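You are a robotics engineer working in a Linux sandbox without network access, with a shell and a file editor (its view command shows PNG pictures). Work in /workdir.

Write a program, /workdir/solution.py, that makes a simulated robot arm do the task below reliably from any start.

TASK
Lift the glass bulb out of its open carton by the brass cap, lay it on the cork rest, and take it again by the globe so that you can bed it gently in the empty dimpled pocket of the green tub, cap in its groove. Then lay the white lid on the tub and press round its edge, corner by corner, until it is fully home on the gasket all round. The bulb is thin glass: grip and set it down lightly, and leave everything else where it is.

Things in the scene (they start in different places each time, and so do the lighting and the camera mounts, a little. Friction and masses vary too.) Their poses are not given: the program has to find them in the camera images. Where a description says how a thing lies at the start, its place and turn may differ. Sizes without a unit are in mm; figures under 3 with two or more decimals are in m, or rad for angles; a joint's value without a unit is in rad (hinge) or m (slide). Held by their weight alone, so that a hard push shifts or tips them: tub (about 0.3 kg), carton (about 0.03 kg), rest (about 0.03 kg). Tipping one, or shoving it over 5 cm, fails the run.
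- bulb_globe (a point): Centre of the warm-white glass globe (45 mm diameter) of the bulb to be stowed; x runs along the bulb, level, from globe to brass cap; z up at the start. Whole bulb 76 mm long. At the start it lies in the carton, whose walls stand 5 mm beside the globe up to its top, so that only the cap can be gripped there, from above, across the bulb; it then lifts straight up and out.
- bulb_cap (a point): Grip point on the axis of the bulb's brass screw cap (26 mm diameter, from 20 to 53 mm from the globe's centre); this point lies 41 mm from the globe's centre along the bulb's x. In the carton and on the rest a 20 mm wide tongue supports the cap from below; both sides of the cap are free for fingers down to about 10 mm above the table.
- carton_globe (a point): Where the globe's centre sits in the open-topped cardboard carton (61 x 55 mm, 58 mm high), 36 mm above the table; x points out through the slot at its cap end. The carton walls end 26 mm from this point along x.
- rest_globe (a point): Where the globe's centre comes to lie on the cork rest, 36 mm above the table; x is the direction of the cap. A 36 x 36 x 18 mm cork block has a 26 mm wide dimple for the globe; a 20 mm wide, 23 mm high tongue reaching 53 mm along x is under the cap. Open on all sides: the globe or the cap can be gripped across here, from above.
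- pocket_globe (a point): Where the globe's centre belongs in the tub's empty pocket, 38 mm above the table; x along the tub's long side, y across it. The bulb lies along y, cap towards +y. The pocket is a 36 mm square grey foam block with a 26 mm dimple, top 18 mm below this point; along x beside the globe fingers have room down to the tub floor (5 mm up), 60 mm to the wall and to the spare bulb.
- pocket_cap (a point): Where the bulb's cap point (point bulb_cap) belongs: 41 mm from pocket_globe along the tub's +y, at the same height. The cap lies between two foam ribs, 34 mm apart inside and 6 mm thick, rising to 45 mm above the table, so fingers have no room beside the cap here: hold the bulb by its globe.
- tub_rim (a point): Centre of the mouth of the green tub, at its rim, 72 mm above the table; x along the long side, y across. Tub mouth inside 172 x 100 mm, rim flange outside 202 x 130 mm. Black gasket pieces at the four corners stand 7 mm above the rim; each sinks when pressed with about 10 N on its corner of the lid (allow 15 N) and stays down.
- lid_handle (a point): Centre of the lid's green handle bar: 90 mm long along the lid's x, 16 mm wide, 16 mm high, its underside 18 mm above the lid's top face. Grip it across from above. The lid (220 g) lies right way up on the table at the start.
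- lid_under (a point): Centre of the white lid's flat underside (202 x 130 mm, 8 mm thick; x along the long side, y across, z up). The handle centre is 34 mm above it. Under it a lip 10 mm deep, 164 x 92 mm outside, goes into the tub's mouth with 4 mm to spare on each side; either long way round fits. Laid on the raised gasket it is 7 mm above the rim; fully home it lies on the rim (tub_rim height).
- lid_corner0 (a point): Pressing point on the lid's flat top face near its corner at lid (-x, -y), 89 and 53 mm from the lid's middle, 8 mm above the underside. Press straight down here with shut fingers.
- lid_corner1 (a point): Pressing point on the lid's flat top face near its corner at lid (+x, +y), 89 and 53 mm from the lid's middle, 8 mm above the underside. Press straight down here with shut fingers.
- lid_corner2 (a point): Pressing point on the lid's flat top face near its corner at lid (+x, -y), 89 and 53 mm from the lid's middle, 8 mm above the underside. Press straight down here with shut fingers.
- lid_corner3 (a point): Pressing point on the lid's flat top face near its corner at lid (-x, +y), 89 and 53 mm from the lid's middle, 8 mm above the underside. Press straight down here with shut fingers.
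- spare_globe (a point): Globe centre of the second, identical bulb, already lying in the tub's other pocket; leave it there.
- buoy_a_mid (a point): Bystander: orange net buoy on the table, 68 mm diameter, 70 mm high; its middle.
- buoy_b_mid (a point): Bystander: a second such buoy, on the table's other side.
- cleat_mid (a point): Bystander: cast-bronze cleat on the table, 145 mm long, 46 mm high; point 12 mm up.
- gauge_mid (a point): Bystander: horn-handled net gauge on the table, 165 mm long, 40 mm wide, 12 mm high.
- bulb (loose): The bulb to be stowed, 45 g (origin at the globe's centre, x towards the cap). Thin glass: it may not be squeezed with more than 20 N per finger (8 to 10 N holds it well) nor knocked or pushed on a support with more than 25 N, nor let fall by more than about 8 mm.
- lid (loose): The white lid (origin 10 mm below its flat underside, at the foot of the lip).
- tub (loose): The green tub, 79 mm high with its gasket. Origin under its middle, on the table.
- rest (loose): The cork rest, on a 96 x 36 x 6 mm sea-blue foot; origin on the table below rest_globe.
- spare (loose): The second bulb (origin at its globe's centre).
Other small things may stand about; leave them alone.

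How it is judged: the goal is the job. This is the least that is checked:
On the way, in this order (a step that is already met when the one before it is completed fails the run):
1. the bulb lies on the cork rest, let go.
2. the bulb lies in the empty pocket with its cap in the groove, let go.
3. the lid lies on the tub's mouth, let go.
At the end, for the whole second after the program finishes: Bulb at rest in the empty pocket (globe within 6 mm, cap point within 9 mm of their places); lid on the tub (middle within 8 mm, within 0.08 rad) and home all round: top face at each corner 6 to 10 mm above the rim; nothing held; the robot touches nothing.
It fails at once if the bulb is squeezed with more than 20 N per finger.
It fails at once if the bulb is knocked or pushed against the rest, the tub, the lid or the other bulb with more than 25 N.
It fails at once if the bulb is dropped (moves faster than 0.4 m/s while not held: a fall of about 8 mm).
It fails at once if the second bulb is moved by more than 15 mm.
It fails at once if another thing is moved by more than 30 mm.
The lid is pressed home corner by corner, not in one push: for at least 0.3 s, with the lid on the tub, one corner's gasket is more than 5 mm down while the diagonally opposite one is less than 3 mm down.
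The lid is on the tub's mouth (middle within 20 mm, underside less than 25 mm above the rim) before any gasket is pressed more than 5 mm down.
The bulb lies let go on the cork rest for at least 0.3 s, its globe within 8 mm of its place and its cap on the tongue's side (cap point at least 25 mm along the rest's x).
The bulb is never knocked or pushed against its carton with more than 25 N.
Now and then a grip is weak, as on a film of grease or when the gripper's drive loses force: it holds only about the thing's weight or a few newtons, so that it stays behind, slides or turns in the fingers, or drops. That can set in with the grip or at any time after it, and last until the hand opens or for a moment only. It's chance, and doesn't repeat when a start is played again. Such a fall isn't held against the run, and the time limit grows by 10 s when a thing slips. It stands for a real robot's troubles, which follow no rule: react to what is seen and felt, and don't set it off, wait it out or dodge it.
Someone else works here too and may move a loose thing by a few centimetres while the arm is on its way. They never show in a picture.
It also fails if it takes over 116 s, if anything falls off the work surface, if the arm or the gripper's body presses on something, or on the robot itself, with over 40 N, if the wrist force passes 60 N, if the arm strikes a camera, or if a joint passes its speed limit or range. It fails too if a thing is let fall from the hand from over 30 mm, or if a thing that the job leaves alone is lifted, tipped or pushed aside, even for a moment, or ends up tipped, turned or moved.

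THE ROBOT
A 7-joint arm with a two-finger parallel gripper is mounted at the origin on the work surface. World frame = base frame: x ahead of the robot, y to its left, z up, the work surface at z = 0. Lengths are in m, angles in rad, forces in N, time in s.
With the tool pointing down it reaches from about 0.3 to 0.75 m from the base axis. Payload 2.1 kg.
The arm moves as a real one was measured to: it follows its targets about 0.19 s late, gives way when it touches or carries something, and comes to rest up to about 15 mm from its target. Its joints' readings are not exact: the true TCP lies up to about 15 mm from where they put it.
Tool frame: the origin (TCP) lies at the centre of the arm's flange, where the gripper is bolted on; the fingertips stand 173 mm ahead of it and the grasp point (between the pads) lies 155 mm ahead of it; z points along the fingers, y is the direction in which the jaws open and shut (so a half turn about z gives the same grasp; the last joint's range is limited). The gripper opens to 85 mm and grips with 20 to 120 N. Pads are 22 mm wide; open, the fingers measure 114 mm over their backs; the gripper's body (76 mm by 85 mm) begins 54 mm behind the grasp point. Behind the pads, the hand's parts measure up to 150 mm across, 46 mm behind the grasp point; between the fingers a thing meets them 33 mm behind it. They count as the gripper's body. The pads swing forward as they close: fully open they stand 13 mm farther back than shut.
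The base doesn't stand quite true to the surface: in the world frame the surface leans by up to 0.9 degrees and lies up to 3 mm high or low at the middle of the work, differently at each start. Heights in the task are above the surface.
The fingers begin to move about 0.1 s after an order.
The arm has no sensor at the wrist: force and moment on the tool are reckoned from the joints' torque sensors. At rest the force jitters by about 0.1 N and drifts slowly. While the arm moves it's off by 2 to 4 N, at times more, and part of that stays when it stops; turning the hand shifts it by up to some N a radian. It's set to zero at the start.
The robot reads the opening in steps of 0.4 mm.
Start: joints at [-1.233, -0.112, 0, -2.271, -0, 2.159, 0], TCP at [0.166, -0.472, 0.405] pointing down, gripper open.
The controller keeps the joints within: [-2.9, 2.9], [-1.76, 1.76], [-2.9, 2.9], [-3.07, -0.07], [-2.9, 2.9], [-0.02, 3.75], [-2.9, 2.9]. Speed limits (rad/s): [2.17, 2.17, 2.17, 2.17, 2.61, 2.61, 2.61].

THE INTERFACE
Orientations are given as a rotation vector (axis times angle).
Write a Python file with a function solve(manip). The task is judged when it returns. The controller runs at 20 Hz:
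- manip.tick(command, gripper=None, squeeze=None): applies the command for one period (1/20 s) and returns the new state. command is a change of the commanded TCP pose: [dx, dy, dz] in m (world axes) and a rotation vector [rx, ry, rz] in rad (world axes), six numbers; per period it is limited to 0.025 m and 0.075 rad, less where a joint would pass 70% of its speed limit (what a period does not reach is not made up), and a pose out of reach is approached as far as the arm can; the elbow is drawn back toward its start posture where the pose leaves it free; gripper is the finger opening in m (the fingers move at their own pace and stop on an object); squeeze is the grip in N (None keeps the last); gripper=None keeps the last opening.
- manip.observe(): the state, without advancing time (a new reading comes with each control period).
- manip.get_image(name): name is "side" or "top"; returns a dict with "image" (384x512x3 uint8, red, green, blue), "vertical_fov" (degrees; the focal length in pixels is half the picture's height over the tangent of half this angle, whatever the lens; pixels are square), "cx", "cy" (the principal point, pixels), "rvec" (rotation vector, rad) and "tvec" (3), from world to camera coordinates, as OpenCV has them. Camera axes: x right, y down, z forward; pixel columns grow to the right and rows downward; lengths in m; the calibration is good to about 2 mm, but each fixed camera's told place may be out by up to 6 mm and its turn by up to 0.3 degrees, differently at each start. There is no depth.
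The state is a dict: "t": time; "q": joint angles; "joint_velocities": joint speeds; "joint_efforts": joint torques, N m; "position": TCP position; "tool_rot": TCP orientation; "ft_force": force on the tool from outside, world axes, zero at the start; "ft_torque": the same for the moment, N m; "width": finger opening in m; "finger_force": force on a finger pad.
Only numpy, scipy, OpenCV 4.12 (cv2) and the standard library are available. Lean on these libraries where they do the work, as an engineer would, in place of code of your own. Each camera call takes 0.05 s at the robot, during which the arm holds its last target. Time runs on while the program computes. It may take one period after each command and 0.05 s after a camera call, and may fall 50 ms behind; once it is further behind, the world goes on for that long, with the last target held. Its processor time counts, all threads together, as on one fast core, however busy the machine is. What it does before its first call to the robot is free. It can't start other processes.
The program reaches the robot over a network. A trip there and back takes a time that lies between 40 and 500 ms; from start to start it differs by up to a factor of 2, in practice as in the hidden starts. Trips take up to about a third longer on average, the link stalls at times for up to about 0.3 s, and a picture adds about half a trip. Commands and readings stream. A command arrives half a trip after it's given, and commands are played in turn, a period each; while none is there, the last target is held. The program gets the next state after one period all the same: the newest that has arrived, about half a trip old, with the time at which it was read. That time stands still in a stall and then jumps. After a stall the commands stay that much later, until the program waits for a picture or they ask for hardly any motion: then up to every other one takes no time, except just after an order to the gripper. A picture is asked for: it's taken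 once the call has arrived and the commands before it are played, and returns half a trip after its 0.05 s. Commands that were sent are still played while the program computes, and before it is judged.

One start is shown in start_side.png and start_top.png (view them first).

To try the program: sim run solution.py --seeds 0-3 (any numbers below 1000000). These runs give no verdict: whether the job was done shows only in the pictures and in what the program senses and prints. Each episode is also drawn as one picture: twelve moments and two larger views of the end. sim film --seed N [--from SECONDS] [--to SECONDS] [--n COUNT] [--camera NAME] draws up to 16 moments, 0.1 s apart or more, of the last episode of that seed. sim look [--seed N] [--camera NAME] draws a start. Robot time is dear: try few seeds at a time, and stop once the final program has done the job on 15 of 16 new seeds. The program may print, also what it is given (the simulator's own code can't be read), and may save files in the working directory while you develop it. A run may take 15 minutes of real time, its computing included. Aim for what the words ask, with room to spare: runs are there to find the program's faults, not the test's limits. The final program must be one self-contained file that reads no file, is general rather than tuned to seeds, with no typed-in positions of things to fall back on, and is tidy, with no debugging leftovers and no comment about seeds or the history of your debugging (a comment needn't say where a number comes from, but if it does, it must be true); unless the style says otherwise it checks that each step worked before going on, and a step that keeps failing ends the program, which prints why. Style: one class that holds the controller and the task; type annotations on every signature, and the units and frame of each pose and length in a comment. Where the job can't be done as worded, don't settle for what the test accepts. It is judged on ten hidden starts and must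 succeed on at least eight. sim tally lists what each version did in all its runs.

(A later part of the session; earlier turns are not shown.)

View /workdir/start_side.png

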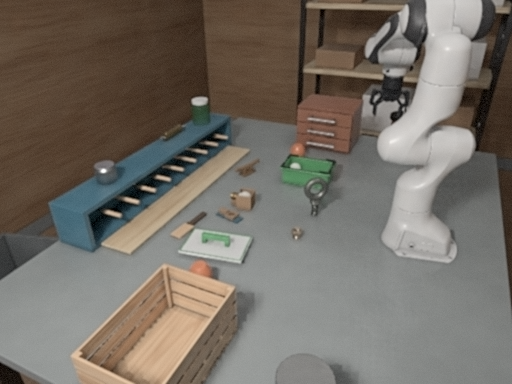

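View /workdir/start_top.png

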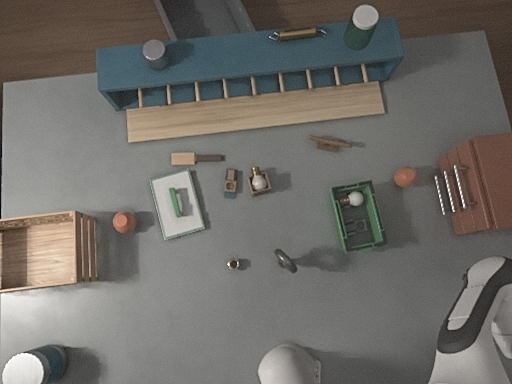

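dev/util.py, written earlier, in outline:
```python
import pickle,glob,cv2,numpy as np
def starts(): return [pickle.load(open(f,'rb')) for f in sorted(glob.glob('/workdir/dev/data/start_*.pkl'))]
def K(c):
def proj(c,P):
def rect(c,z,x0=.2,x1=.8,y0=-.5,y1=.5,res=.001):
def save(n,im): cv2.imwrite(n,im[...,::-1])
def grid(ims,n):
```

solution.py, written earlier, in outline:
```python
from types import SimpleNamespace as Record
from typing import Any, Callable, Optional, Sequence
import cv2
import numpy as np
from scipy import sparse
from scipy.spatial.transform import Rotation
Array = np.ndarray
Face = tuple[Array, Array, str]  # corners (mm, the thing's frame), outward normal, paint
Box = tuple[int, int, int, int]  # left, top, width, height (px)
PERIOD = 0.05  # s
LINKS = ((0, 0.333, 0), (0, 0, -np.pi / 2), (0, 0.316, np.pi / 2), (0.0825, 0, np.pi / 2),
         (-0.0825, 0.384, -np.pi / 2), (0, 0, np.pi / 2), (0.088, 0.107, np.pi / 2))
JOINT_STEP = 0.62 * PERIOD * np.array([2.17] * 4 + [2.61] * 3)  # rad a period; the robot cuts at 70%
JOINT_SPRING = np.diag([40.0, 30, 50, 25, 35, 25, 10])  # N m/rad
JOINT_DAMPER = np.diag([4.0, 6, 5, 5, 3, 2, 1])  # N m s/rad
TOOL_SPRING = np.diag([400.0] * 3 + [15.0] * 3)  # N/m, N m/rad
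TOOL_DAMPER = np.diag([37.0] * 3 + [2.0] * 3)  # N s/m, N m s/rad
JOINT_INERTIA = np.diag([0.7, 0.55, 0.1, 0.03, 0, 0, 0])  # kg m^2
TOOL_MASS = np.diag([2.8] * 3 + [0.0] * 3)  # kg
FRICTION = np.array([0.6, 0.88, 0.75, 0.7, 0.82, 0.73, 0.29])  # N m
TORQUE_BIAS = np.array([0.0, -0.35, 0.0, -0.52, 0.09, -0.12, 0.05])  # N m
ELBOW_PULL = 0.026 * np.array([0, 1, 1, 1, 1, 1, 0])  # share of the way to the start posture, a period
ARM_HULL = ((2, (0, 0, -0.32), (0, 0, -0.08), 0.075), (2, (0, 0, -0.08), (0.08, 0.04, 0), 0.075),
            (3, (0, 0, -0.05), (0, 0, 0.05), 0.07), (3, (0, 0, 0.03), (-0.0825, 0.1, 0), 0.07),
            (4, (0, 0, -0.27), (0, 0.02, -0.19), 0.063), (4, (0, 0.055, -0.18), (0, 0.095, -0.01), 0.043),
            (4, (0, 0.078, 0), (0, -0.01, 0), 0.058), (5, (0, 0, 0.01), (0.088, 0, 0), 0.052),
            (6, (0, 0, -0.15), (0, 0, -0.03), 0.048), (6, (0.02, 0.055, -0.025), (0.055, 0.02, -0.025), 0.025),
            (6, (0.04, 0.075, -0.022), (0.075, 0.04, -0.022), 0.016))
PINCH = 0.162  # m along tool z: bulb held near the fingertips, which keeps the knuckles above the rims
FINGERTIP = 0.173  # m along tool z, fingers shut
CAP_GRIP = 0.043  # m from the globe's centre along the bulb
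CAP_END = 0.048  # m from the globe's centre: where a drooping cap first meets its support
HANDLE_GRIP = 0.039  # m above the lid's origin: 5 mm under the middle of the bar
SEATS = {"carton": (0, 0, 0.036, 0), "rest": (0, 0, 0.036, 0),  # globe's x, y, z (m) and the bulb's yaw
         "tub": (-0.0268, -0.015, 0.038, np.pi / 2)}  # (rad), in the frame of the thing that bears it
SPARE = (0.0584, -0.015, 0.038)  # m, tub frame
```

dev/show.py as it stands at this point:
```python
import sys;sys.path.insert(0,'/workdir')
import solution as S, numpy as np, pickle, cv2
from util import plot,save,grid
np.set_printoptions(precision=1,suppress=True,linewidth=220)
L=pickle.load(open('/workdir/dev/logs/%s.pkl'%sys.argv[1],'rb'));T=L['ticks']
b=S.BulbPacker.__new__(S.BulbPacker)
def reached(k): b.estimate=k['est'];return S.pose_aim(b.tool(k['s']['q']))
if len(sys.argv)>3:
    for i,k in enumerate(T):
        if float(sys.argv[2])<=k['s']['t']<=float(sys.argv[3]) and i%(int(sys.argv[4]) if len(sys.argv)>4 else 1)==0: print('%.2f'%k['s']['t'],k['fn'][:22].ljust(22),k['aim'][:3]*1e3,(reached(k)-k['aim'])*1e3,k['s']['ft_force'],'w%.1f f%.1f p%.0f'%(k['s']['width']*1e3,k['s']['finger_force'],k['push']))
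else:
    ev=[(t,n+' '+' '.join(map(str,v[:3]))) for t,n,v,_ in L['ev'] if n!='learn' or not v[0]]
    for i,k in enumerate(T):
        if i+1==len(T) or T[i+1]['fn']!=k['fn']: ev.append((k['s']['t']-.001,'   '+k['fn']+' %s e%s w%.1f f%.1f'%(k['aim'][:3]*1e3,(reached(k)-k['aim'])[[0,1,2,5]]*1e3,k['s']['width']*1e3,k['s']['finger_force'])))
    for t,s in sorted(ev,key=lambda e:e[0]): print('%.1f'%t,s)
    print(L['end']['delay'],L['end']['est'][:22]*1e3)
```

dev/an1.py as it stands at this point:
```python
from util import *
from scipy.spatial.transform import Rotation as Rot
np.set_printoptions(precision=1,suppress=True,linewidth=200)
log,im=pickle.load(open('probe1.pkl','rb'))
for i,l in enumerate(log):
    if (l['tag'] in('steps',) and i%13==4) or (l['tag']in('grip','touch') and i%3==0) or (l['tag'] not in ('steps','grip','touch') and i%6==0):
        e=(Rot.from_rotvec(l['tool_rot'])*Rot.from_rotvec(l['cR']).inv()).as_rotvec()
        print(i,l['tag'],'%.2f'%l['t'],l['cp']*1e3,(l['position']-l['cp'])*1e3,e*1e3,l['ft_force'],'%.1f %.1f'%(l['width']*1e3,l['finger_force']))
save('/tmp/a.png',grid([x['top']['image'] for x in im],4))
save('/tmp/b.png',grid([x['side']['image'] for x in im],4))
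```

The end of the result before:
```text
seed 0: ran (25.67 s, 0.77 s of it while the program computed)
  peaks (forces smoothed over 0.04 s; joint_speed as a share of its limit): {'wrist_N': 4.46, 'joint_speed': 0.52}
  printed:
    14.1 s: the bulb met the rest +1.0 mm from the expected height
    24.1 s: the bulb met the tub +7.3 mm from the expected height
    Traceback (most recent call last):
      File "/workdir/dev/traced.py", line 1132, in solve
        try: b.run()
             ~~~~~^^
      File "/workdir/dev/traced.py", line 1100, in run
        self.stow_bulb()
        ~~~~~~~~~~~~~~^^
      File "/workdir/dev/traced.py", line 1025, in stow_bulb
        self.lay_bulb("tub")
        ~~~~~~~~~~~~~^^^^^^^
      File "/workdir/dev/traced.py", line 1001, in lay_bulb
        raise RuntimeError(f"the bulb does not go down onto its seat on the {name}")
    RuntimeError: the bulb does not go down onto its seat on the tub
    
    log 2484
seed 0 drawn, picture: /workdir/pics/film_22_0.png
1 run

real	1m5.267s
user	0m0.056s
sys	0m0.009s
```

```bash
cd /workdir/dev; python3 show.py 2484; python3 show.py 2484 7.5 9.3; python3 show.py 2484 12.5 14.6;  python3 show.py 2484 22.3 25
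```

View /workdir/pics/film_22_0.png

```text
0.5 sight tub top 0.86 0.94 mv3.4
0.5 sight lid top 0.73 0.95 mv2.5
0.5 sight carton top 0.53 0.88 mv0.5
0.5 sight rest top 0.51 0.85 mv0.7
0.5 sight tub side 0.86 0.96 mv2.5
0.5 sight lid side 0.77 0.95 mv2.5
0.5 sight carton side 0.74 0.94 mv0.3
0.5 sight rest side 0.69 0.98 mv0.5
2.7    move<survey<run [ 496.8 -153.4  135. ] e[ -2.1 -11.5   3.6  -1.3] w60.2 f0.0
2.9    wait<look<survey [ 496.8 -153.4  135. ] e[ 0.4  4.4 -0.4  3.4] w60.2 f0.0
5.0    move<approach<pick_bulb [553.6  11.1  95. ] e[ -2.4  -6.4   3.1 -62.7] w44.1 f0.0
5.3    wait<look<approach [553.6  11.1  95. ] e[-0.8  1.5  1.  -0.8] w44.1 f0.0
5.8 sight carton top None
5.8 sight carton side 0.75 0.95 mv0.4
6.3    move<pick_bulb<stow_bulb [552.7  10.4  95.2] e[-0.3 -1.6 -0.3 -5.4] w44.1 f0.0
6.6    settle<pick_bulb<stow_bulb [552.7  10.4  95.2] e[ 0.  -0.7 -0.3 -2.7] w44.1 f0.0
7.5    move<pick_bulb<stow_bulb [552.7  10.4  36. ] e[-1.1 -0.1  7.4 -1.8] w44.1 f0.0
7.8    settle<pick_bulb<stow_bulb [552.7  10.4  36. ] e[-0.1 -0.  -0.2 -2.1] w44.1 f0.0
8.4    grip<pick_bulb<stow_bulb [552.7  10.4  36. ] e[ 1.4 -0.3  0.3 -2.5] w26.0 f20.8
9.3    move<pick_bulb<stow_bulb [552.7  10.4 110. ] e[ 0.8  0.4 -8.8 -2.1] w26.0 f20.7
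10.1    move<approach<lay_bulb [646.   68.9 110. ] e[-22.1 -14.8   3.9 107.6] w26.0 f20.7
10.4    wait<look<approach [646.   68.9 110. ] e[-1.   1.5 -0.7  1.6] w26.0 f20.6
10.9 sight rest top None
10.9 sight rest side 0.63 0.98 mv0.5
10.9 sight bulb side 0.42 1.00 mv1.4
11.4    move<lay_bulb<stow_bulb [647.7  69.5 109.4] e[-3.2  0.6 -2.6  1. ] w26.0 f20.6
12.1    move<lower<lay_bulb [647.7  69.5  50.9] e[-1.5 -0.  12.4 -0.8] w26.0 f20.6
12.6    settle<lower<lay_bulb [647.7  69.5  50.9] e[ 1.1 -0.1 -2.  -1.6] w26.0 f20.7
14.1    lower<lay_bulb<stow_bulb [647.7  69.5  36.9] e[-0.6 -0.4  1.  -1.5] w26.0 f22.1
14.6    let_go<lay_bulb<stow_bulb [647.7  69.5  36.9] e[-0.4 -0.2  1.7 -1.2] w60.2 f0.0
14.8    wait<stow_bulb<run [647.7  69.5  36.9] e[-0.4 -0.2  1.7 -1.2] w61.9 f0.0
15.6    move<pick_bulb<stow_bulb [603.8  80.9  36. ] e[ 9.8  0.4 -3.1  3.7] w61.9 f0.0
16.4    settle<pick_bulb<stow_bulb [603.8  80.9  36. ] e[0.8 0.7 0.2 0.9] w61.9 f0.0
17.0    grip<pick_bulb<stow_bulb [603.8  80.9  36. ] e[0.7 0.  0.4 0. ] w43.8 f21.5
18.1    move<pick_bulb<stow_bulb [603.8  80.9 135. ] e[  0.8  -0.2 -16.8   0.8] w43.8 f21.5
20.2    move<approach<lay_bulb [ 530.8 -304.6  135. ] e[   9.3   19.5   -0.6 -100.2] w43.8 f21.5
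20.5    wait<look<approach [ 530.8 -304.6  135. ] e[-2.8 -2.3 -0.7 -5.4] w43.8 f21.5
21.1 sight tub top None
21.1 sight tub side 0.85 0.96 mv0.1
21.1 sight bulb side None
21.5    move<lay_bulb<stow_bulb [ 531.6 -304.4  134.9] e[-1.1  0.  -0.7  0.8] w43.8 f21.5
22.5    move<lower<lay_bulb [ 531.6 -304.4   52.4] e[-0.8 -0.2  9.8 -0.6] w43.8 f21.8
22.8    settle<lower<lay_bulb [ 531.6 -304.4   52.4] e[-1.1  0.  -1.5 -1.3] w43.8 f21.7
24.1    lower<lay_bulb<stow_bulb [ 531.6 -304.4   44.7] e[ 1.5 -1.4  0.6 -3. ] w43.8 f21.9
6 [-5.4  5.2 -0.1 -1.   1.  -1.9 -0.1  0.7 11.8  6.5  0.9  0.4  1.  -0.5 -0.6 -3.3 -1.  -1.9 -1.8  3.3  0.6  1.7]
7.51 move<pick_bulb<stow_bu [552.7  10.4  36. ] [-1.1 -0.1  7.4  0.2 -1.5 -1.8] [-8.7 -5.3 -0.8] w44.1 f0.0 p0
7.56 settle<pick_bulb<stow_ [552.7  10.4  36. ] [-1.3 -0.2  3.7  0.5 -1.  -1.9] [-8.6 -5.  -0.5] w44.1 f0.0 p0
7.61 settle<pick_bulb<stow_ [552.7  10.4  36. ] [-1.4 -0.2  1.1  0.7 -0.4 -2. ] [-8.5 -4.9 -1. ] w44.1 f0.0 p0
7.66 settle<pick_bulb<stow_ [552.7  10.4  36. ] [-1.4 -0.  -0.4  1.3  0.1 -1.9] [-8.2 -4.5 -0.9] w44.1 f0.0 p0
7.72 settle<pick_bulb<stow_ [552.7  10.4  36. ] [-1.1  0.  -0.9  1.6  0.2 -2. ] [-8.2 -4.6 -0.8] w44.1 f0.0 p0
7.76 settle<pick_bulb<stow_ [552.7  10.4  36. ] [-0.7  0.  -0.7  1.5 -0.5 -2. ] [-8.3 -4.3 -0.8] w44.1 f0.0 p0
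7.81 settle<pick_bulb<stow_ [552.7  10.4  36. ] [-0.1 -0.  -0.2  1.2 -1.5 -2.1] [-8.3 -4.4 -1.1] w44.1 f0.0 p0
7.86 grip<pick_bulb<stow_bu [552.7  10.4  36. ] [ 0.5 -0.   0.1  0.9 -2.4 -2.1] [-8.2 -4.6 -0.9] w44.1 f0.0 p0
7.92 grip<pick_bulb<stow_bu [552.7  10.4  36. ] [ 0.9 -0.   0.4  0.5 -3.1 -2. ] [-8.4 -4.1 -1.1] w44.1 f0.0 p0
7.96 grip<pick_bulb<stow_bu [552.7  10.4  36. ] [ 1.1 -0.1  0.5  0.1 -3.4 -1.9] [-8.6 -4.5 -1.3] w44.1 f0.0 p0
8.02 grip<pick_bulb<stow_bu [552.7  10.4  36. ] [ 1.3 -0.2  0.5 -0.6 -3.4 -1.8] [-8.5 -4.6 -1.1] w44.1 f0.0 p0
8.06 grip<pick_bulb<stow_bu [552.7  10.4  36. ] [ 1.3 -0.2  0.5 -1.  -3.3 -2. ] [-8.4 -4.4 -1.3] w44.1 f0.0 p0
8.12 grip<pick_bulb<stow_bu [552.7  10.4  36. ] [ 1.3 -0.2  0.4 -1.3 -3.1 -2.3] [-8.5 -4.3 -1.2] w38.1 f0.0 p0
8.17 grip<pick_bulb<stow_bu [552.7  10.4  36. ] [ 1.2 -0.2  0.3 -1.4 -2.8 -2.3] [-8.3 -4.4 -1.2] w30.6 f0.1 p0
8.21 grip<pick_bulb<stow_bu [552.7  10.4  36. ] [ 1.2 -0.2  0.3 -1.6 -2.7 -2.3] [-9.  -4.8  1. ] w26.0 f20.8 p0
8.27 grip<pick_bulb<stow_bu [552.7  10.4  36. ] [ 1.4 -0.3  0.3 -1.8 -2.9 -2.5] [-9.1 -4.3 -0.1] w26.0 f20.7 p0
8.32 grip<pick_bulb<stow_bu [552.7  10.4  36. ] [ 1.4 -0.3  0.3 -1.7 -2.8 -2.5] [-9.2 -4.5  0.7] w26.0 f20.8 p0
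8.36 grip<pick_bulb<stow_bu [552.7  10.4  36. ] [ 1.4 -0.3  0.3 -1.7 -2.8 -2.5] [-9.4 -4.8  0.9] w26.0 f20.8 p0
8.41 move<pick_bulb<stow_bu [552.7  10.4  36.1] [ 1.4 -0.3  0.3 -1.7 -2.8 -2.5] [-9.3 -4.7  0.4] w26.0 f20.8 p0
8.46 move<pick_bulb<stow_bu [552.7  10.4  36.6] [ 1.4 -0.3 -0.3 -1.8 -2.7 -2.5] [-9.1 -4.5  0.2] w26.0 f20.7 p0
8.51 move<pick_bulb<stow_bu [552.7  10.4  38.2] [ 1.4 -0.3 -1.8 -1.8 -2.7 -2.5] [-9.1 -4.5 -0.1] w26.0 f20.7 p0
8.57 move<pick_bulb<stow_bu [552.7  10.4  41. ] [ 1.4 -0.3 -4.6 -1.8 -2.7 -2.5] [-9.  -4.5 -0.2] w26.0 f20.7 p0
8.62 move<pick_bulb<stow_bu [552.7  10.4  45.2] [ 1.4 -0.3 -8.8 -1.9 -2.7 -2.5] [-9.1 -4.8 -0.5] w26.0 f20.7 p0
8.66 move<pick_bulb<stow_bu [552.7  10.4  50.8] [  1.4  -0.3 -14.4  -1.9  -2.7  -2.5] [-9.1 -4.6 -1. ] w26.0 f20.7 p0
8.72 move<pick_bulb<stow_bu [552.7  10.4  57.6] [  1.6  -0.3 -20.8  -2.   -3.2  -2.5] [-8.9 -4.7 -1.6] w26.0 f20.7 p0
8.77 move<pick_bulb<stow_bu [552.7  10.4  65.1] [  1.6  -0.3 -27.5  -1.9  -3.1  -2.4] [-8.3 -4.6 -2.8] w26.0 f20.7 p0
8.81 move<pick_bulb<stow_bu [552.7  10.4  73. ] [  1.4  -0.2 -33.9  -1.6  -2.1  -2.4] [-8.4 -4.5 -3. ] w26.0 f20.7 p0
8.86 move<pick_bulb<stow_bu [552.7  10.4  80.9] [  1.2  -0.2 -38.7  -1.3  -1.1  -2.4] [-8.6 -4.5 -3.1] w26.0 f20.7 p0
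8.92 move<pick_bulb<stow_bu [552.7  10.4  88.4] [  1.1  -0.2 -40.9  -1.   -0.1  -2.4] [-9.  -4.8 -3.1] w26.0 f20.7 p0
8.96 move<pick_bulb<stow_bu [552.7  10.4  95.2] [  1.1  -0.2 -42.5  -0.8   0.4  -2.4] [-10.1  -6.   -3. ] w26.0 f20.7 p0
9.02 move<pick_bulb<stow_bu [552.7  10.4 100.8] [  1.   -0.1 -39.6  -0.5   0.9  -2.4] [-11.   -6.2  -2.7] w26.0 f20.7 p0
9.06 move<pick_bulb<stow_bu [552.7  10.4 105. ] [  0.9   0.  -37.   -0.3   1.1  -2.3] [-11.7  -6.4  -2.9] w26.0 f20.7 p0
9.11 move<pick_bulb<stow_bu [552.7  10.4 107.8] [  0.7   0.3 -31.3  -0.3   1.1  -2.2] [-11.2  -6.7  -3. ] w26.0 f20.7 p0
9.17 move<pick_bulb<stow_bu [552.7  10.4 109.4] [  0.5   0.4 -23.   -0.5   1.2  -2.1] [-10.5  -5.4  -1.9] w26.0 f20.7 p0
9.21 move<pick_bulb<stow_bu [552.7  10.4 109.9] [  0.6   0.5 -16.9  -0.9   1.   -2. ] [-10.7  -6.2  -1. ] w26.0 f20.7 p0
9.27 move<pick_bulb<stow_bu [552.7  10.4 110. ] [ 0.8  0.4 -8.8 -1.3  0.5 -2.1] [-10.6  -5.4   0.7] w26.0 f20.7 p0
12.54 settle<lower<lay_bulb  [647.7  69.5  50.9] [ 0.5 -0.2 -2.4  3.1 -2.6 -1.7] [-8.6 -0.7 -1.3] w26.0 f20.7 p0
12.58 settle<lower<lay_bulb  [647.7  69.5  50.9] [ 1.1 -0.1 -2.   3.5 -3.7 -1.6] [-8.3 -0.5 -1.4] w26.0 f20.7 p0
12.64 lower<lay_bulb<stow_bu [647.7  69.5  50.9] [ 1.6 -0.  -1.5  3.8 -4.7 -1.7] [-8.6 -0.5 -1.4] w26.0 f20.7 p0
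12.68 lower<lay_bulb<stow_bu [647.7  69.5  50.2] [ 1.8 -0.  -0.6  4.  -5.1 -1.7] [-8.5 -0.7 -1.7] w26.0 f20.7 p0
12.74 lower<lay_bulb<stow_bu [647.7  69.5  49.5] [ 1.6 -0.   0.2  3.4 -3.6 -1.6] [-8.4 -0.5 -1.5] w26.0 f20.7 p0
12.78 lower<lay_bulb<stow_bu [647.7  69.5  48.8] [ 1.4 -0.1  1.   2.9 -2.2 -1.6] [-8.1 -0.2 -1.4] w26.0 f20.7 p0
12.83 lower<lay_bulb<stow_bu [647.7  69.5  48.1] [ 1.2 -0.1  1.7  2.5 -1.2 -1.6] [-7.8 -0.3 -1.4] w26.0 f20.7 p0
12.88 lower<lay_bulb<stow_bu [647.7  69.5  47.4] [ 1.1 -0.   2.4  2.5 -1.1 -1.6] [-7.9 -0.3 -1.5] w26.0 f20.7 p0
12.94 lower<lay_bulb<stow_bu [647.7  69.5  46.7] [ 1.1 -0.   3.   2.4 -0.9 -1.5] [-7.9 -0.5 -1.3] w26.0 f20.7 p0
12.98 lower<lay_bulb<stow_bu [647.7  69.5  46. ] [ 1.  -0.1  3.5  2.3 -0.6 -1.5] [-7.6 -0.6 -1.1] w26.0 f20.7 p0
13.04 lower<lay_bulb<stow_bu [647.7  69.5  45.3] [ 0.8 -0.1  3.8  2.   0.  -1.6] [-7.4 -0.6 -0.8] w26.0 f20.7 p0
13.08 lower<lay_bulb<stow_bu [647.7  69.5  44.6] [ 0.7 -0.2  4.1  1.8  0.5 -1.6] [-7.1 -0.4 -0.4] w26.0 f20.7 p0
13.13 lower<lay_bulb<stow_bu [647.7  69.5  43.9] [ 0.5 -0.2  4.3  1.6  1.  -1.7] [-7.3 -0.5 -0.2] w26.0 f20.7 p0
13.18 lower<lay_bulb<stow_bu [647.7  69.5  43.2] [ 0.3 -0.3  4.4  1.4  1.2 -1.7] [-7.2 -0.4 -0.1] w26.0 f20.7 p0
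13.23 lower<lay_bulb<stow_bu [647.7  69.5  42.5] [ 0.1 -0.3  4.4  1.3  1.3 -1.7] [-7.1 -0.7 -0.2] w26.0 f20.7 p0
13.28 lower<lay_bulb<stow_bu [647.7  69.5  41.8] [-0.1 -0.3  4.3  1.2  1.5 -1.7] [-7.5 -1.5 -0.3] w26.0 f20.7 p0
13.34 lower<lay_bulb<stow_bu [647.7  69.5  41.1] [-0.3 -0.4  4.1  1.2  1.6 -1.7] [-8.1 -1.2  0.1] w26.0 f20.7 p0
13.39 lower<lay_bulb<stow_bu [647.7  69.5  40.4] [-0.5 -0.4  4.1  1.1  1.7 -1.7] [-8.  -1.3  0.3] w26.0 f20.7 p0
13.43 lower<lay_bulb<stow_bu [647.7  69.5  39.7] [-0.5 -0.4  4.2  1.   1.7 -1.6] [-8.7 -0.9  0.3] w26.0 f20.7 p0
13.48 lower<lay_bulb<stow_bu [647.7  69.5  39. ] [-0.6 -0.4  4.1  1.   1.8 -1.6] [-8.9 -0.8  0.2] w26.0 f20.7 p0
13.54 lower<lay_bulb<stow_bu [647.7  69.5  38.3] [-0.6 -0.4  4.   1.   1.8 -1.6] [-8.8 -0.6  0.4] w26.0 f20.7 p0
13.58 lower<lay_bulb<stow_bu [647.7  69.5  37.6] [-0.6 -0.4  4.1  1.   1.7 -1.6] [-8.6 -1.   0.4] w26.0 f20.7 p0
13.64 lower<lay_bulb<stow_bu [647.7  69.5  36.9] [-0.6 -0.4  4.   0.9  1.7 -1.6] [-8.6 -1.7  0.1] w26.0 f20.7 p0
13.68 lower<lay_bulb<stow_bu [647.7  69.5  36.2] [-0.7 -0.4  4.1  0.9  1.7 -1.6] [-8.5 -1.4  0.3] w26.0 f20.7 p0
13.73 lower<lay_bulb<stow_bu [647.7  69.5  35.5] [-0.7 -0.4  4.1  0.9  1.7 -1.6] [-8.1 -1.4  0.2] w26.0 f20.7 p0
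13.78 lower<lay_bulb<stow_bu [647.7  69.5  34.8] [-0.7 -0.4  4.1  0.9  1.7 -1.6] [-8.1 -1.2  0.2] w26.0 f20.7 p0
13.84 lower<lay_bulb<stow_bu [647.7  69.5  34.1] [-0.7 -0.4  4.   0.9  1.7 -1.6] [-8.4 -1.5  1.4] w26.0 f21.5 p0
13.89 lower<lay_bulb<stow_bu [647.7  69.5  33.4] [-0.7 -0.4  4.5  0.9  1.4 -1.6] [-9.4 -1.1  3. ] w26.0 f22.1 p0
13.93 lower<lay_bulb<stow_bu [647.7  69.5  32.7] [-0.6 -0.4  5.2  1.   1.3 -1.6] [-9.3 -1.2  3.4] w26.0 f22.2 p0
13.98 lower<lay_bulb<stow_bu [647.7  69.5  34.1] [-0.6 -0.4  3.8  0.9  1.3 -1.5] [-9.4 -1.3  3.3] w26.0 f22.1 p0
14.04 lower<lay_bulb<stow_bu [647.7  69.5  35.5] [-0.6 -0.4  2.4  0.9  1.3 -1.5] [-9.5 -1.1  3.2] w26.0 f22.1 p0
14.09 lower<lay_bulb<stow_bu [647.7  69.5  36.9] [-0.6 -0.4  1.   0.8  1.2 -1.5] [-9.4 -1.3  3.1] w26.0 f22.1 p0
14.13 let_go<lay_bulb<stow_b [647.7  69.5  36.9] [-0.6 -0.4  1.   0.8  1.2 -1.5] [-9.4 -1.2  3.4] w26.0 f22.2 p0
14.19 let_go<lay_bulb<stow_b [647.7  69.5  36.9] [-0.6 -0.4  1.   0.8  1.1 -1.4] [-9.7 -1.4  3.3] w26.0 f22.3 p0
14.24 let_go<lay_bulb<stow_b [647.7  69.5  36.9] [-0.4 -0.3  1.4  1.   0.5 -1.4] [-8.5 -1.1  0.5] w26.0 f20.7 p0
14.28 let_go<lay_bulb<stow_b [647.7  69.5  36.9] [-0.3 -0.3  1.7  1.1  0.1 -1.4] [-8.9 -1.1  0.2] w26.0 f20.7 p0
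14.34 let_go<lay_bulb<stow_b [647.7  69.5  36.9] [-0.2 -0.2  1.8  1.2 -0.  -1.3] [-8.9 -1.2  0.1] w26.0 f20.7 p0
14.38 let_go<lay_bulb<stow_b [647.7  69.5  36.9] [-0.3 -0.2  1.7  1.1  0.3 -1.3] [-9.1 -1.3  0.3] w30.6 f0.0 p0
14.43 let_go<lay_bulb<stow_b [647.7  69.5  36.9] [-0.3 -0.2  1.7  1.   0.3 -1.2] [-8.9 -1.6  0.2] w37.7 f0.0 p0
14.48 let_go<lay_bulb<stow_b [647.7  69.5  36.9] [-0.3 -0.2  1.7  1.   0.3 -1.2] [-8.9 -1.3  0.5] w45.2 f0.0 p0
14.54 let_go<lay_bulb<stow_b [647.7  69.5  36.9] [-0.3 -0.2  1.7  1.   0.3 -1.2] [-8.9 -1.4  0.4] w54.1 f0.0 p0
14.58 let_go<lay_bulb<stow_b [647.7  69.5  36.9] [-0.4 -0.2  1.7  1.   0.3 -1.2] [-8.8 -1.2  0.3] w60.2 f0.0 p0
22.33 move<lower<lay_bulb    [ 531.6 -304.4   54.5] [-1.2  0.1 29.  -2.7 -2.9  0. ] [ -6.9 -13.1  -0.8] w43.8 f21.5 p0
22.39 move<lower<lay_bulb    [ 531.6 -304.4   53. ] [-1.1  0.  20.8 -3.1 -3.1 -0.2] [ -8.  -12.8   1.1] w43.8 f21.7 p0
22.44 move<lower<lay_bulb    [ 531.6 -304.4   52.5] [-0.9 -0.1 14.5 -3.5 -3.2 -0.4] [ -7.3 -12.8   1. ] w43.8 f21.8 p0
22.48 move<lower<lay_bulb    [ 531.6 -304.4   52.4] [-0.8 -0.2  9.8 -3.9 -3.2 -0.6] [ -8.  -13.4   1. ] w43.8 f21.8 p0
22.53 settle<lower<lay_bulb  [ 531.6 -304.4   52.4] [-0.8 -0.3  5.4 -4.1 -3.1 -0.9] [ -7.3 -13.3  -0.8] w43.8 f21.7 p0
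22.58 settle<lower<lay_bulb  [ 531.6 -304.4   52.4] [-1.  -0.1  1.9 -3.3 -3.5 -1.1] [ -7.5 -13.9  -1.1] w43.8 f21.7 p0
22.64 settle<lower<lay_bulb  [ 531.6 -304.4   52.4] [-1.2  0.1 -0.7 -2.5 -3.9 -1.2] [ -7.7 -14.4  -1.4] w43.8 f21.7 p0
22.68 settle<lower<lay_bulb  [ 531.6 -304.4   52.4] [-1.3  0.1 -1.5 -2.4 -3.9 -1.3] [ -7.3 -14.6  -1.4] w43.8 f21.7 p0
22.73 settle<lower<lay_bulb  [ 531.6 -304.4   52.4] [-1.3  0.1 -1.7 -2.4 -3.9 -1.4] [ -7.5 -14.2  -1.1] w43.8 f21.7 p0
22.78 settle<lower<lay_bulb  [ 531.6 -304.4   52.4] [-1.1  0.  -1.5 -2.8 -3.8 -1.3] [ -7.2 -14.1  -1.4] w43.8 f21.7 p0
22.84 lower<lay_bulb<stow_bu [ 531.6 -304.4   52.4] [-0.8 -0.1 -1.3 -3.3 -3.6 -1.3] [ -7.4 -13.6  -1.2] w43.8 f21.7 p0
22.88 lower<lay_bulb<stow_bu [ 531.6 -304.4   51.7] [-0.6 -0.2 -0.4 -3.7 -3.5 -1.3] [ -7.5 -13.2  -1.4] w43.8 f21.7 p0
22.94 lower<lay_bulb<stow_bu [ 531.6 -304.4   51. ] [-0.2 -0.2  0.6 -4.5 -3.3 -1.4] [ -7.6 -13.4  -1.5] w43.8 f21.7 p0
22.99 lower<lay_bulb<stow_bu [ 531.6 -304.4   50.3] [ 0.2 -0.3  1.5 -5.1 -3.  -1.7] [ -7.7 -13.9  -1.5] w43.8 f21.7 p0
23.03 lower<lay_bulb<stow_bu [ 531.6 -304.4   49.6] [ 0.5 -0.4  2.5 -5.7 -2.9 -1.9] [ -7.9 -14.2  -1.5] w43.8 f21.7 p0
23.08 lower<lay_bulb<stow_bu [ 531.6 -304.4   48.9] [ 0.8 -0.4  3.3 -6.1 -2.7 -2. ] [ -7.8 -14.4  -1.4] w43.8 f21.7 p0
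23.14 lower<lay_bulb<stow_bu [ 531.6 -304.4   48.2] [ 0.8 -0.4  3.8 -5.9 -2.8 -2.2] [ -7.5 -14.3  -1.5] w43.8 f21.7 p0
23.18 lower<lay_bulb<stow_bu [ 531.6 -304.4   47.5] [ 0.7 -0.4  4.1 -5.4 -3.  -2.2] [ -8.1 -14.3  -1.6] w43.8 f21.7 p0
23.23 lower<lay_bulb<stow_bu [ 531.6 -304.4   46.8] [ 0.6 -0.3  4.3 -4.6 -3.2 -2.2] [ -8.  -14.2  -1. ] w43.8 f21.7 p0
23.29 lower<lay_bulb<stow_bu [ 531.6 -304.4   46.1] [ 0.4 -0.2  4.3 -3.7 -3.6 -2.2] [ -8.  -14.1  -1.1] w43.8 f21.7 p0
23.33 lower<lay_bulb<stow_bu [ 531.6 -304.4   45.4] [ 0.3 -0.1  4.5 -3.1 -3.8 -2.2] [ -7.7 -14.4  -0.9] w43.8 f21.7 p0
23.38 lower<lay_bulb<stow_bu [ 531.6 -304.4   44.7] [ 0.2 -0.1  4.6 -2.8 -3.9 -2.2] [ -7.9 -14.5  -0.9] w43.8 f21.7 p0
23.44 lower<lay_bulb<stow_bu [ 531.6 -304.4   44. ] [ 0.2 -0.1  4.5 -2.6 -4.  -2.2] [ -7.9 -14.2  -0.7] w43.8 f21.7 p0
23.48 lower<lay_bulb<stow_bu [ 531.6 -304.4   43.3] [ 0.2 -0.1  4.7 -2.6 -4.  -2.2] [ -7.7 -14.   -0.4] w43.8 f21.7 p0
23.54 lower<lay_bulb<stow_bu [ 531.6 -304.4   42.6] [ 0.1 -0.   4.5 -2.5 -4.1 -2.3] [ -7.6 -14.2  -0.3] w43.8 f21.7 p0
23.58 lower<lay_bulb<stow_bu [ 531.6 -304.4   41.9] [ 0.1 -0.   4.6 -2.6 -4.1 -2.3] [ -7.3 -14.7  -0.5] w43.8 f21.7 p0
23.63 lower<lay_bulb<stow_bu [ 531.6 -304.4   41.2] [ 0.2 -0.1  4.8 -3.  -3.9 -2.3] [ -8.3 -15.2   1.5] w43.8 f21.8 p0
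23.69 lower<lay_bulb<stow_bu [ 531.6 -304.4   40.5] [ 0.5 -0.3  5.6 -3.5 -3.8 -2.3] [ -8.6 -15.1   1.1] w43.8 f21.8 p0
23.73 lower<lay_bulb<stow_bu [ 531.6 -304.4   39.8] [ 0.6 -0.3  6.3 -3.6 -3.7 -2.3] [ -8.5 -15.1   0.9] w43.8 f21.8 p0
23.79 lower<lay_bulb<stow_bu [ 531.6 -304.4   39.1] [ 0.6 -0.4  6.9 -3.7 -3.7 -2.3] [ -8.7 -15.    1.7] w43.8 f21.8 p0
23.83 lower<lay_bulb<stow_bu [ 531.6 -304.4   38.4] [ 0.7 -0.4  7.5 -4.  -3.6 -2.3] [ -8.6 -15.2   1.8] w43.8 f21.8 p0
23.89 lower<lay_bulb<stow_bu [ 531.6 -304.4   37.7] [ 0.8 -0.5  8.1 -4.5 -3.4 -2.4] [ -8.7 -15.2   1.8] w43.8 f21.9 p0
23.93 lower<lay_bulb<stow_bu [ 531.6 -304.4   37. ] [ 0.9 -0.6  8.8 -4.9 -3.3 -2.4] [ -8.7 -15.    2.1] w43.8 f21.9 p0
23.99 lower<lay_bulb<stow_bu [ 531.6 -304.4   36.3] [ 1.1 -0.8  9.4 -5.6 -3.  -2.5] [ -8.9 -15.1   2.2] w43.8 f21.9 p0
24.04 lower<lay_bulb<stow_bu [ 531.6 -304.4   39.1] [ 1.2 -0.9  6.5 -6.2 -2.7 -2.7] [ -8.8 -15.1   2.2] w43.8 f21.9 p0
24.08 lower<lay_bulb<stow_bu [ 531.6 -304.4   41.9] [ 1.3 -1.1  3.6 -6.8 -2.5 -2.8] [ -8.6 -15.4   2.3] w43.8 f21.9 p0
24.13 lower<lay_bulb<stow_bu [ 531.6 -304.4   44.7] [ 1.5 -1.4  0.6 -7.4 -2.2 -3. ] [ -8.6 -15.2   2.6] w43.8 f21.9 p0
```

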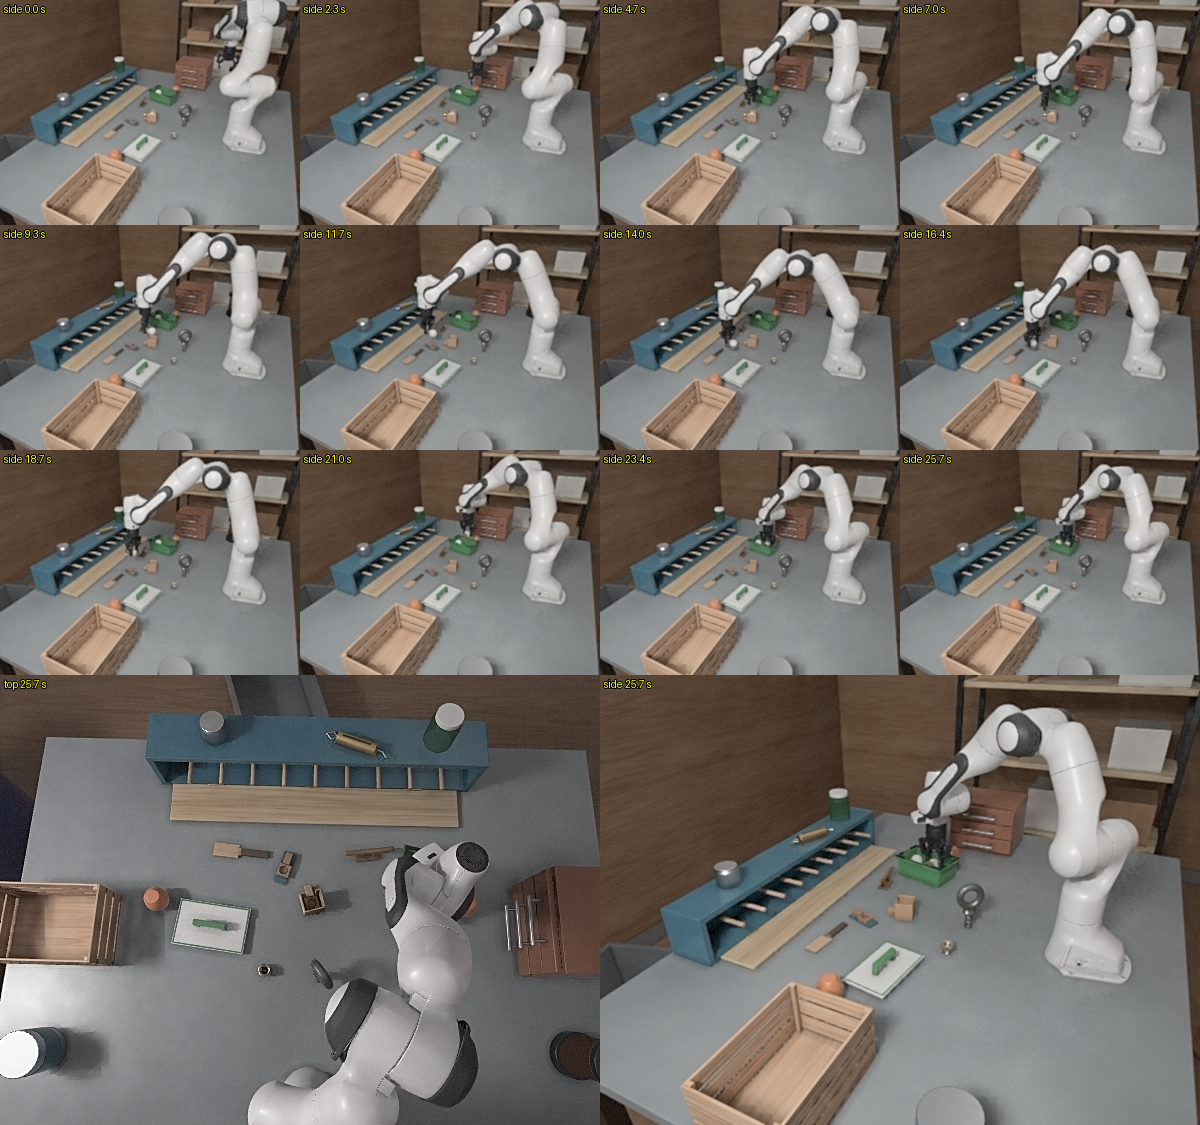

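```bash
cd /workdir; cat > dev/pic.py <<'E'
import sys;sys.path.insert(0,'/workdir')
import solution as S, numpy as np, pickle, cv2
from util import save,grid
def load(n): return pickle.load(open('/workdir/dev/logs/%s.pkl'%n,'rb'))
def rebuild(L,snap,late=False):
    class F:
        def observe(s): return s.st
        def get_image(s,n): p=s.p[n];s.st=p['s'];return p['shot']
    f=F();f.st=L['pics'][0]['s'];f.p={p['name']:p for p in L['pics'][:2]};b=S.BulbPacker(f);b.take_pictures()
    f.p={p['name']:p for p in L['pics'][:snap['npics']]};b.take_pictures()
    b.estimate=snap['est'].copy();b.covariance=snap['cov'].copy();b.anchors=dict(snap['anchors']);b.held=snap['held'];b.state=snap['state']
    for c,p in (snap['plates'] or {}).items(): b.pictures[c].plate=p
    return b
def tile(b,name,cam,fit=None,R=32,Z=7):
    v=b.view(cam);W=b.where(name,v.q);c=S.project(v,S.apply(W,S.MODELS[name].points).mean(0)).round()
    if name in('lid','tub'): R,Z=56,4
    t=cv2.resize(cv2.getRectSubPix(v.image,(2*R,2*R),tuple(c)),None,fx=Z,fy=Z,interpolation=cv2.INTER_CUBIC);t=(255*(t/255)**.7).astype(np.uint8)
    z=S.Record(frame=v.frame,focal=v.focal*Z,centre=(v.centre-c+R)*Z-.5)
    for sh,T,col in [(S.MODELS[name],W,(255,0,0)),(S.model(S.hand_faces(b.state['width'])),b.tool(v.q),(255,255,0))][:1+(cam=='side')]+([(S.MODELS[name],fit,(0,255,255))] if fit is not None else []):
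        m=(S.draw(z,sh,T,(0,0,2*R*Z,2*R*Z),sh.colours[:,3:])[...,0]>.5).astype(np.uint8);cv2.drawContours(t,cv2.findContours(m,cv2.RETR_LIST,cv2.CHAIN_APPROX_NONE)[0],-1,col,1)
    return t
if __name__=='__main__':
    tiles=[]
    for n in sys.argv[1].split(','):
      L=load(n)
      for t,k,v,snap in L['ev']:
        if k=='sight' and t>1.5 and v[0] in sys.argv[2] and (v[2] or v[1]=='side') and (len(sys.argv)<4 or float(sys.argv[3])<=t<=float(sys.argv[4])):
            im=tile(rebuild(L,snap),v[0],v[1],v[3] if v[2] else None);cv2.putText(im,'%s %.1f %s %s'%(n,t,v[0],v[2]),(3,15),0,.55,(255,255,255),2);tiles.append(im)
    save('/tmp/a.png',grid(tiles[:12],4))
E
cd dev; python3 pic.py 2484 bulb,carton,rest; cd ..
cat solution.py > dev/probe3.py; cat >> dev/probe3.py <<'E'
class P(BulbPacker):
    def grip(s,name,size,squeeze):
        def go(o,q,n):
            s.opening,s.squeeze=o,q;r=[]
            for _ in range(n): s.tick(s.aim,np.zeros(6));r.append('%.1f/%.1f'%(s.state['width']*1e3,s.state['finger_force']))
            print('%.1f %.0f:'%(o*1e3,q),' '.join(r[4::2]))
        go(0,9,16);go(0,5,12);go(0,14,12);go(.032,20,14)
        for o in(.027,.026,.025,.024,.023,.022,.020,.018,.015): go(o,20,11)
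        go(.04,20,10);raise RuntimeError
def solve(m):
    try:
        b=P(m);b.survey();b.pick_bulb('rest')
    except RuntimeError: pass
E
sim run dev/probe3.py --seeds 0
```

View /tmp/a.png

```text
seed 0: ran (17.75 s, 0.63 s of it while the program computed)
  peaks (forces smoothed over 0.04 s; joint_speed as a share of its limit): {'wrist_N': 1.83, 'joint_speed': 0.3}
  printed:
    0.0 9: 44.1/0.0 32.0/0.0 25.6/20.7 25.6/20.8 25.6/20.8 25.6/20.7
    0.0 5: 25.6/20.8 25.6/20.8 25.6/20.8 25.6/20.8
    0.0 14: 25.6/20.8 25.6/20.8 25.6/20.8 25.6/20.8
    32.0 20: 25.6/20.8 30.6/0.0 32.0/0.0 32.0/0.0 32.0/0.0
    27.0 20: 32.0/0.0 27.4/0.7 27.1/2.3 27.1/2.3
    26.0 20: 27.1/2.3 26.3/10.8 26.3/11.0 26.3/11.0
    25.0 20: 26.3/11.0 25.6/19.4 25.6/19.5 25.6/19.5
    24.0 20: 25.6/19.5 25.6/19.5 25.6/19.5 25.6/19.5
    23.0 20: 25.6/19.5 25.6/19.5 25.6/19.5 25.6/19.5
    22.0 20: 25.6/19.5 25.6/19.5 25.6/19.5 25.6/19.5
    20.0 20: 25.6/19.5 25.6/19.5 25.6/19.5 25.6/19.5
    18.0 20: 25.6/19.5 25.6/19.5 25.6/19.5 25.6/19.5
    15.0 20: 25.6/19.5 25.6/19.5 25.6/19.5 25.6/19.5
    40.0 20: 25.6/19.5 31.7/0.0 39.9/0.0
seed 0 drawn, picture: /workdir/pics/film_23_0.png
1 run
```

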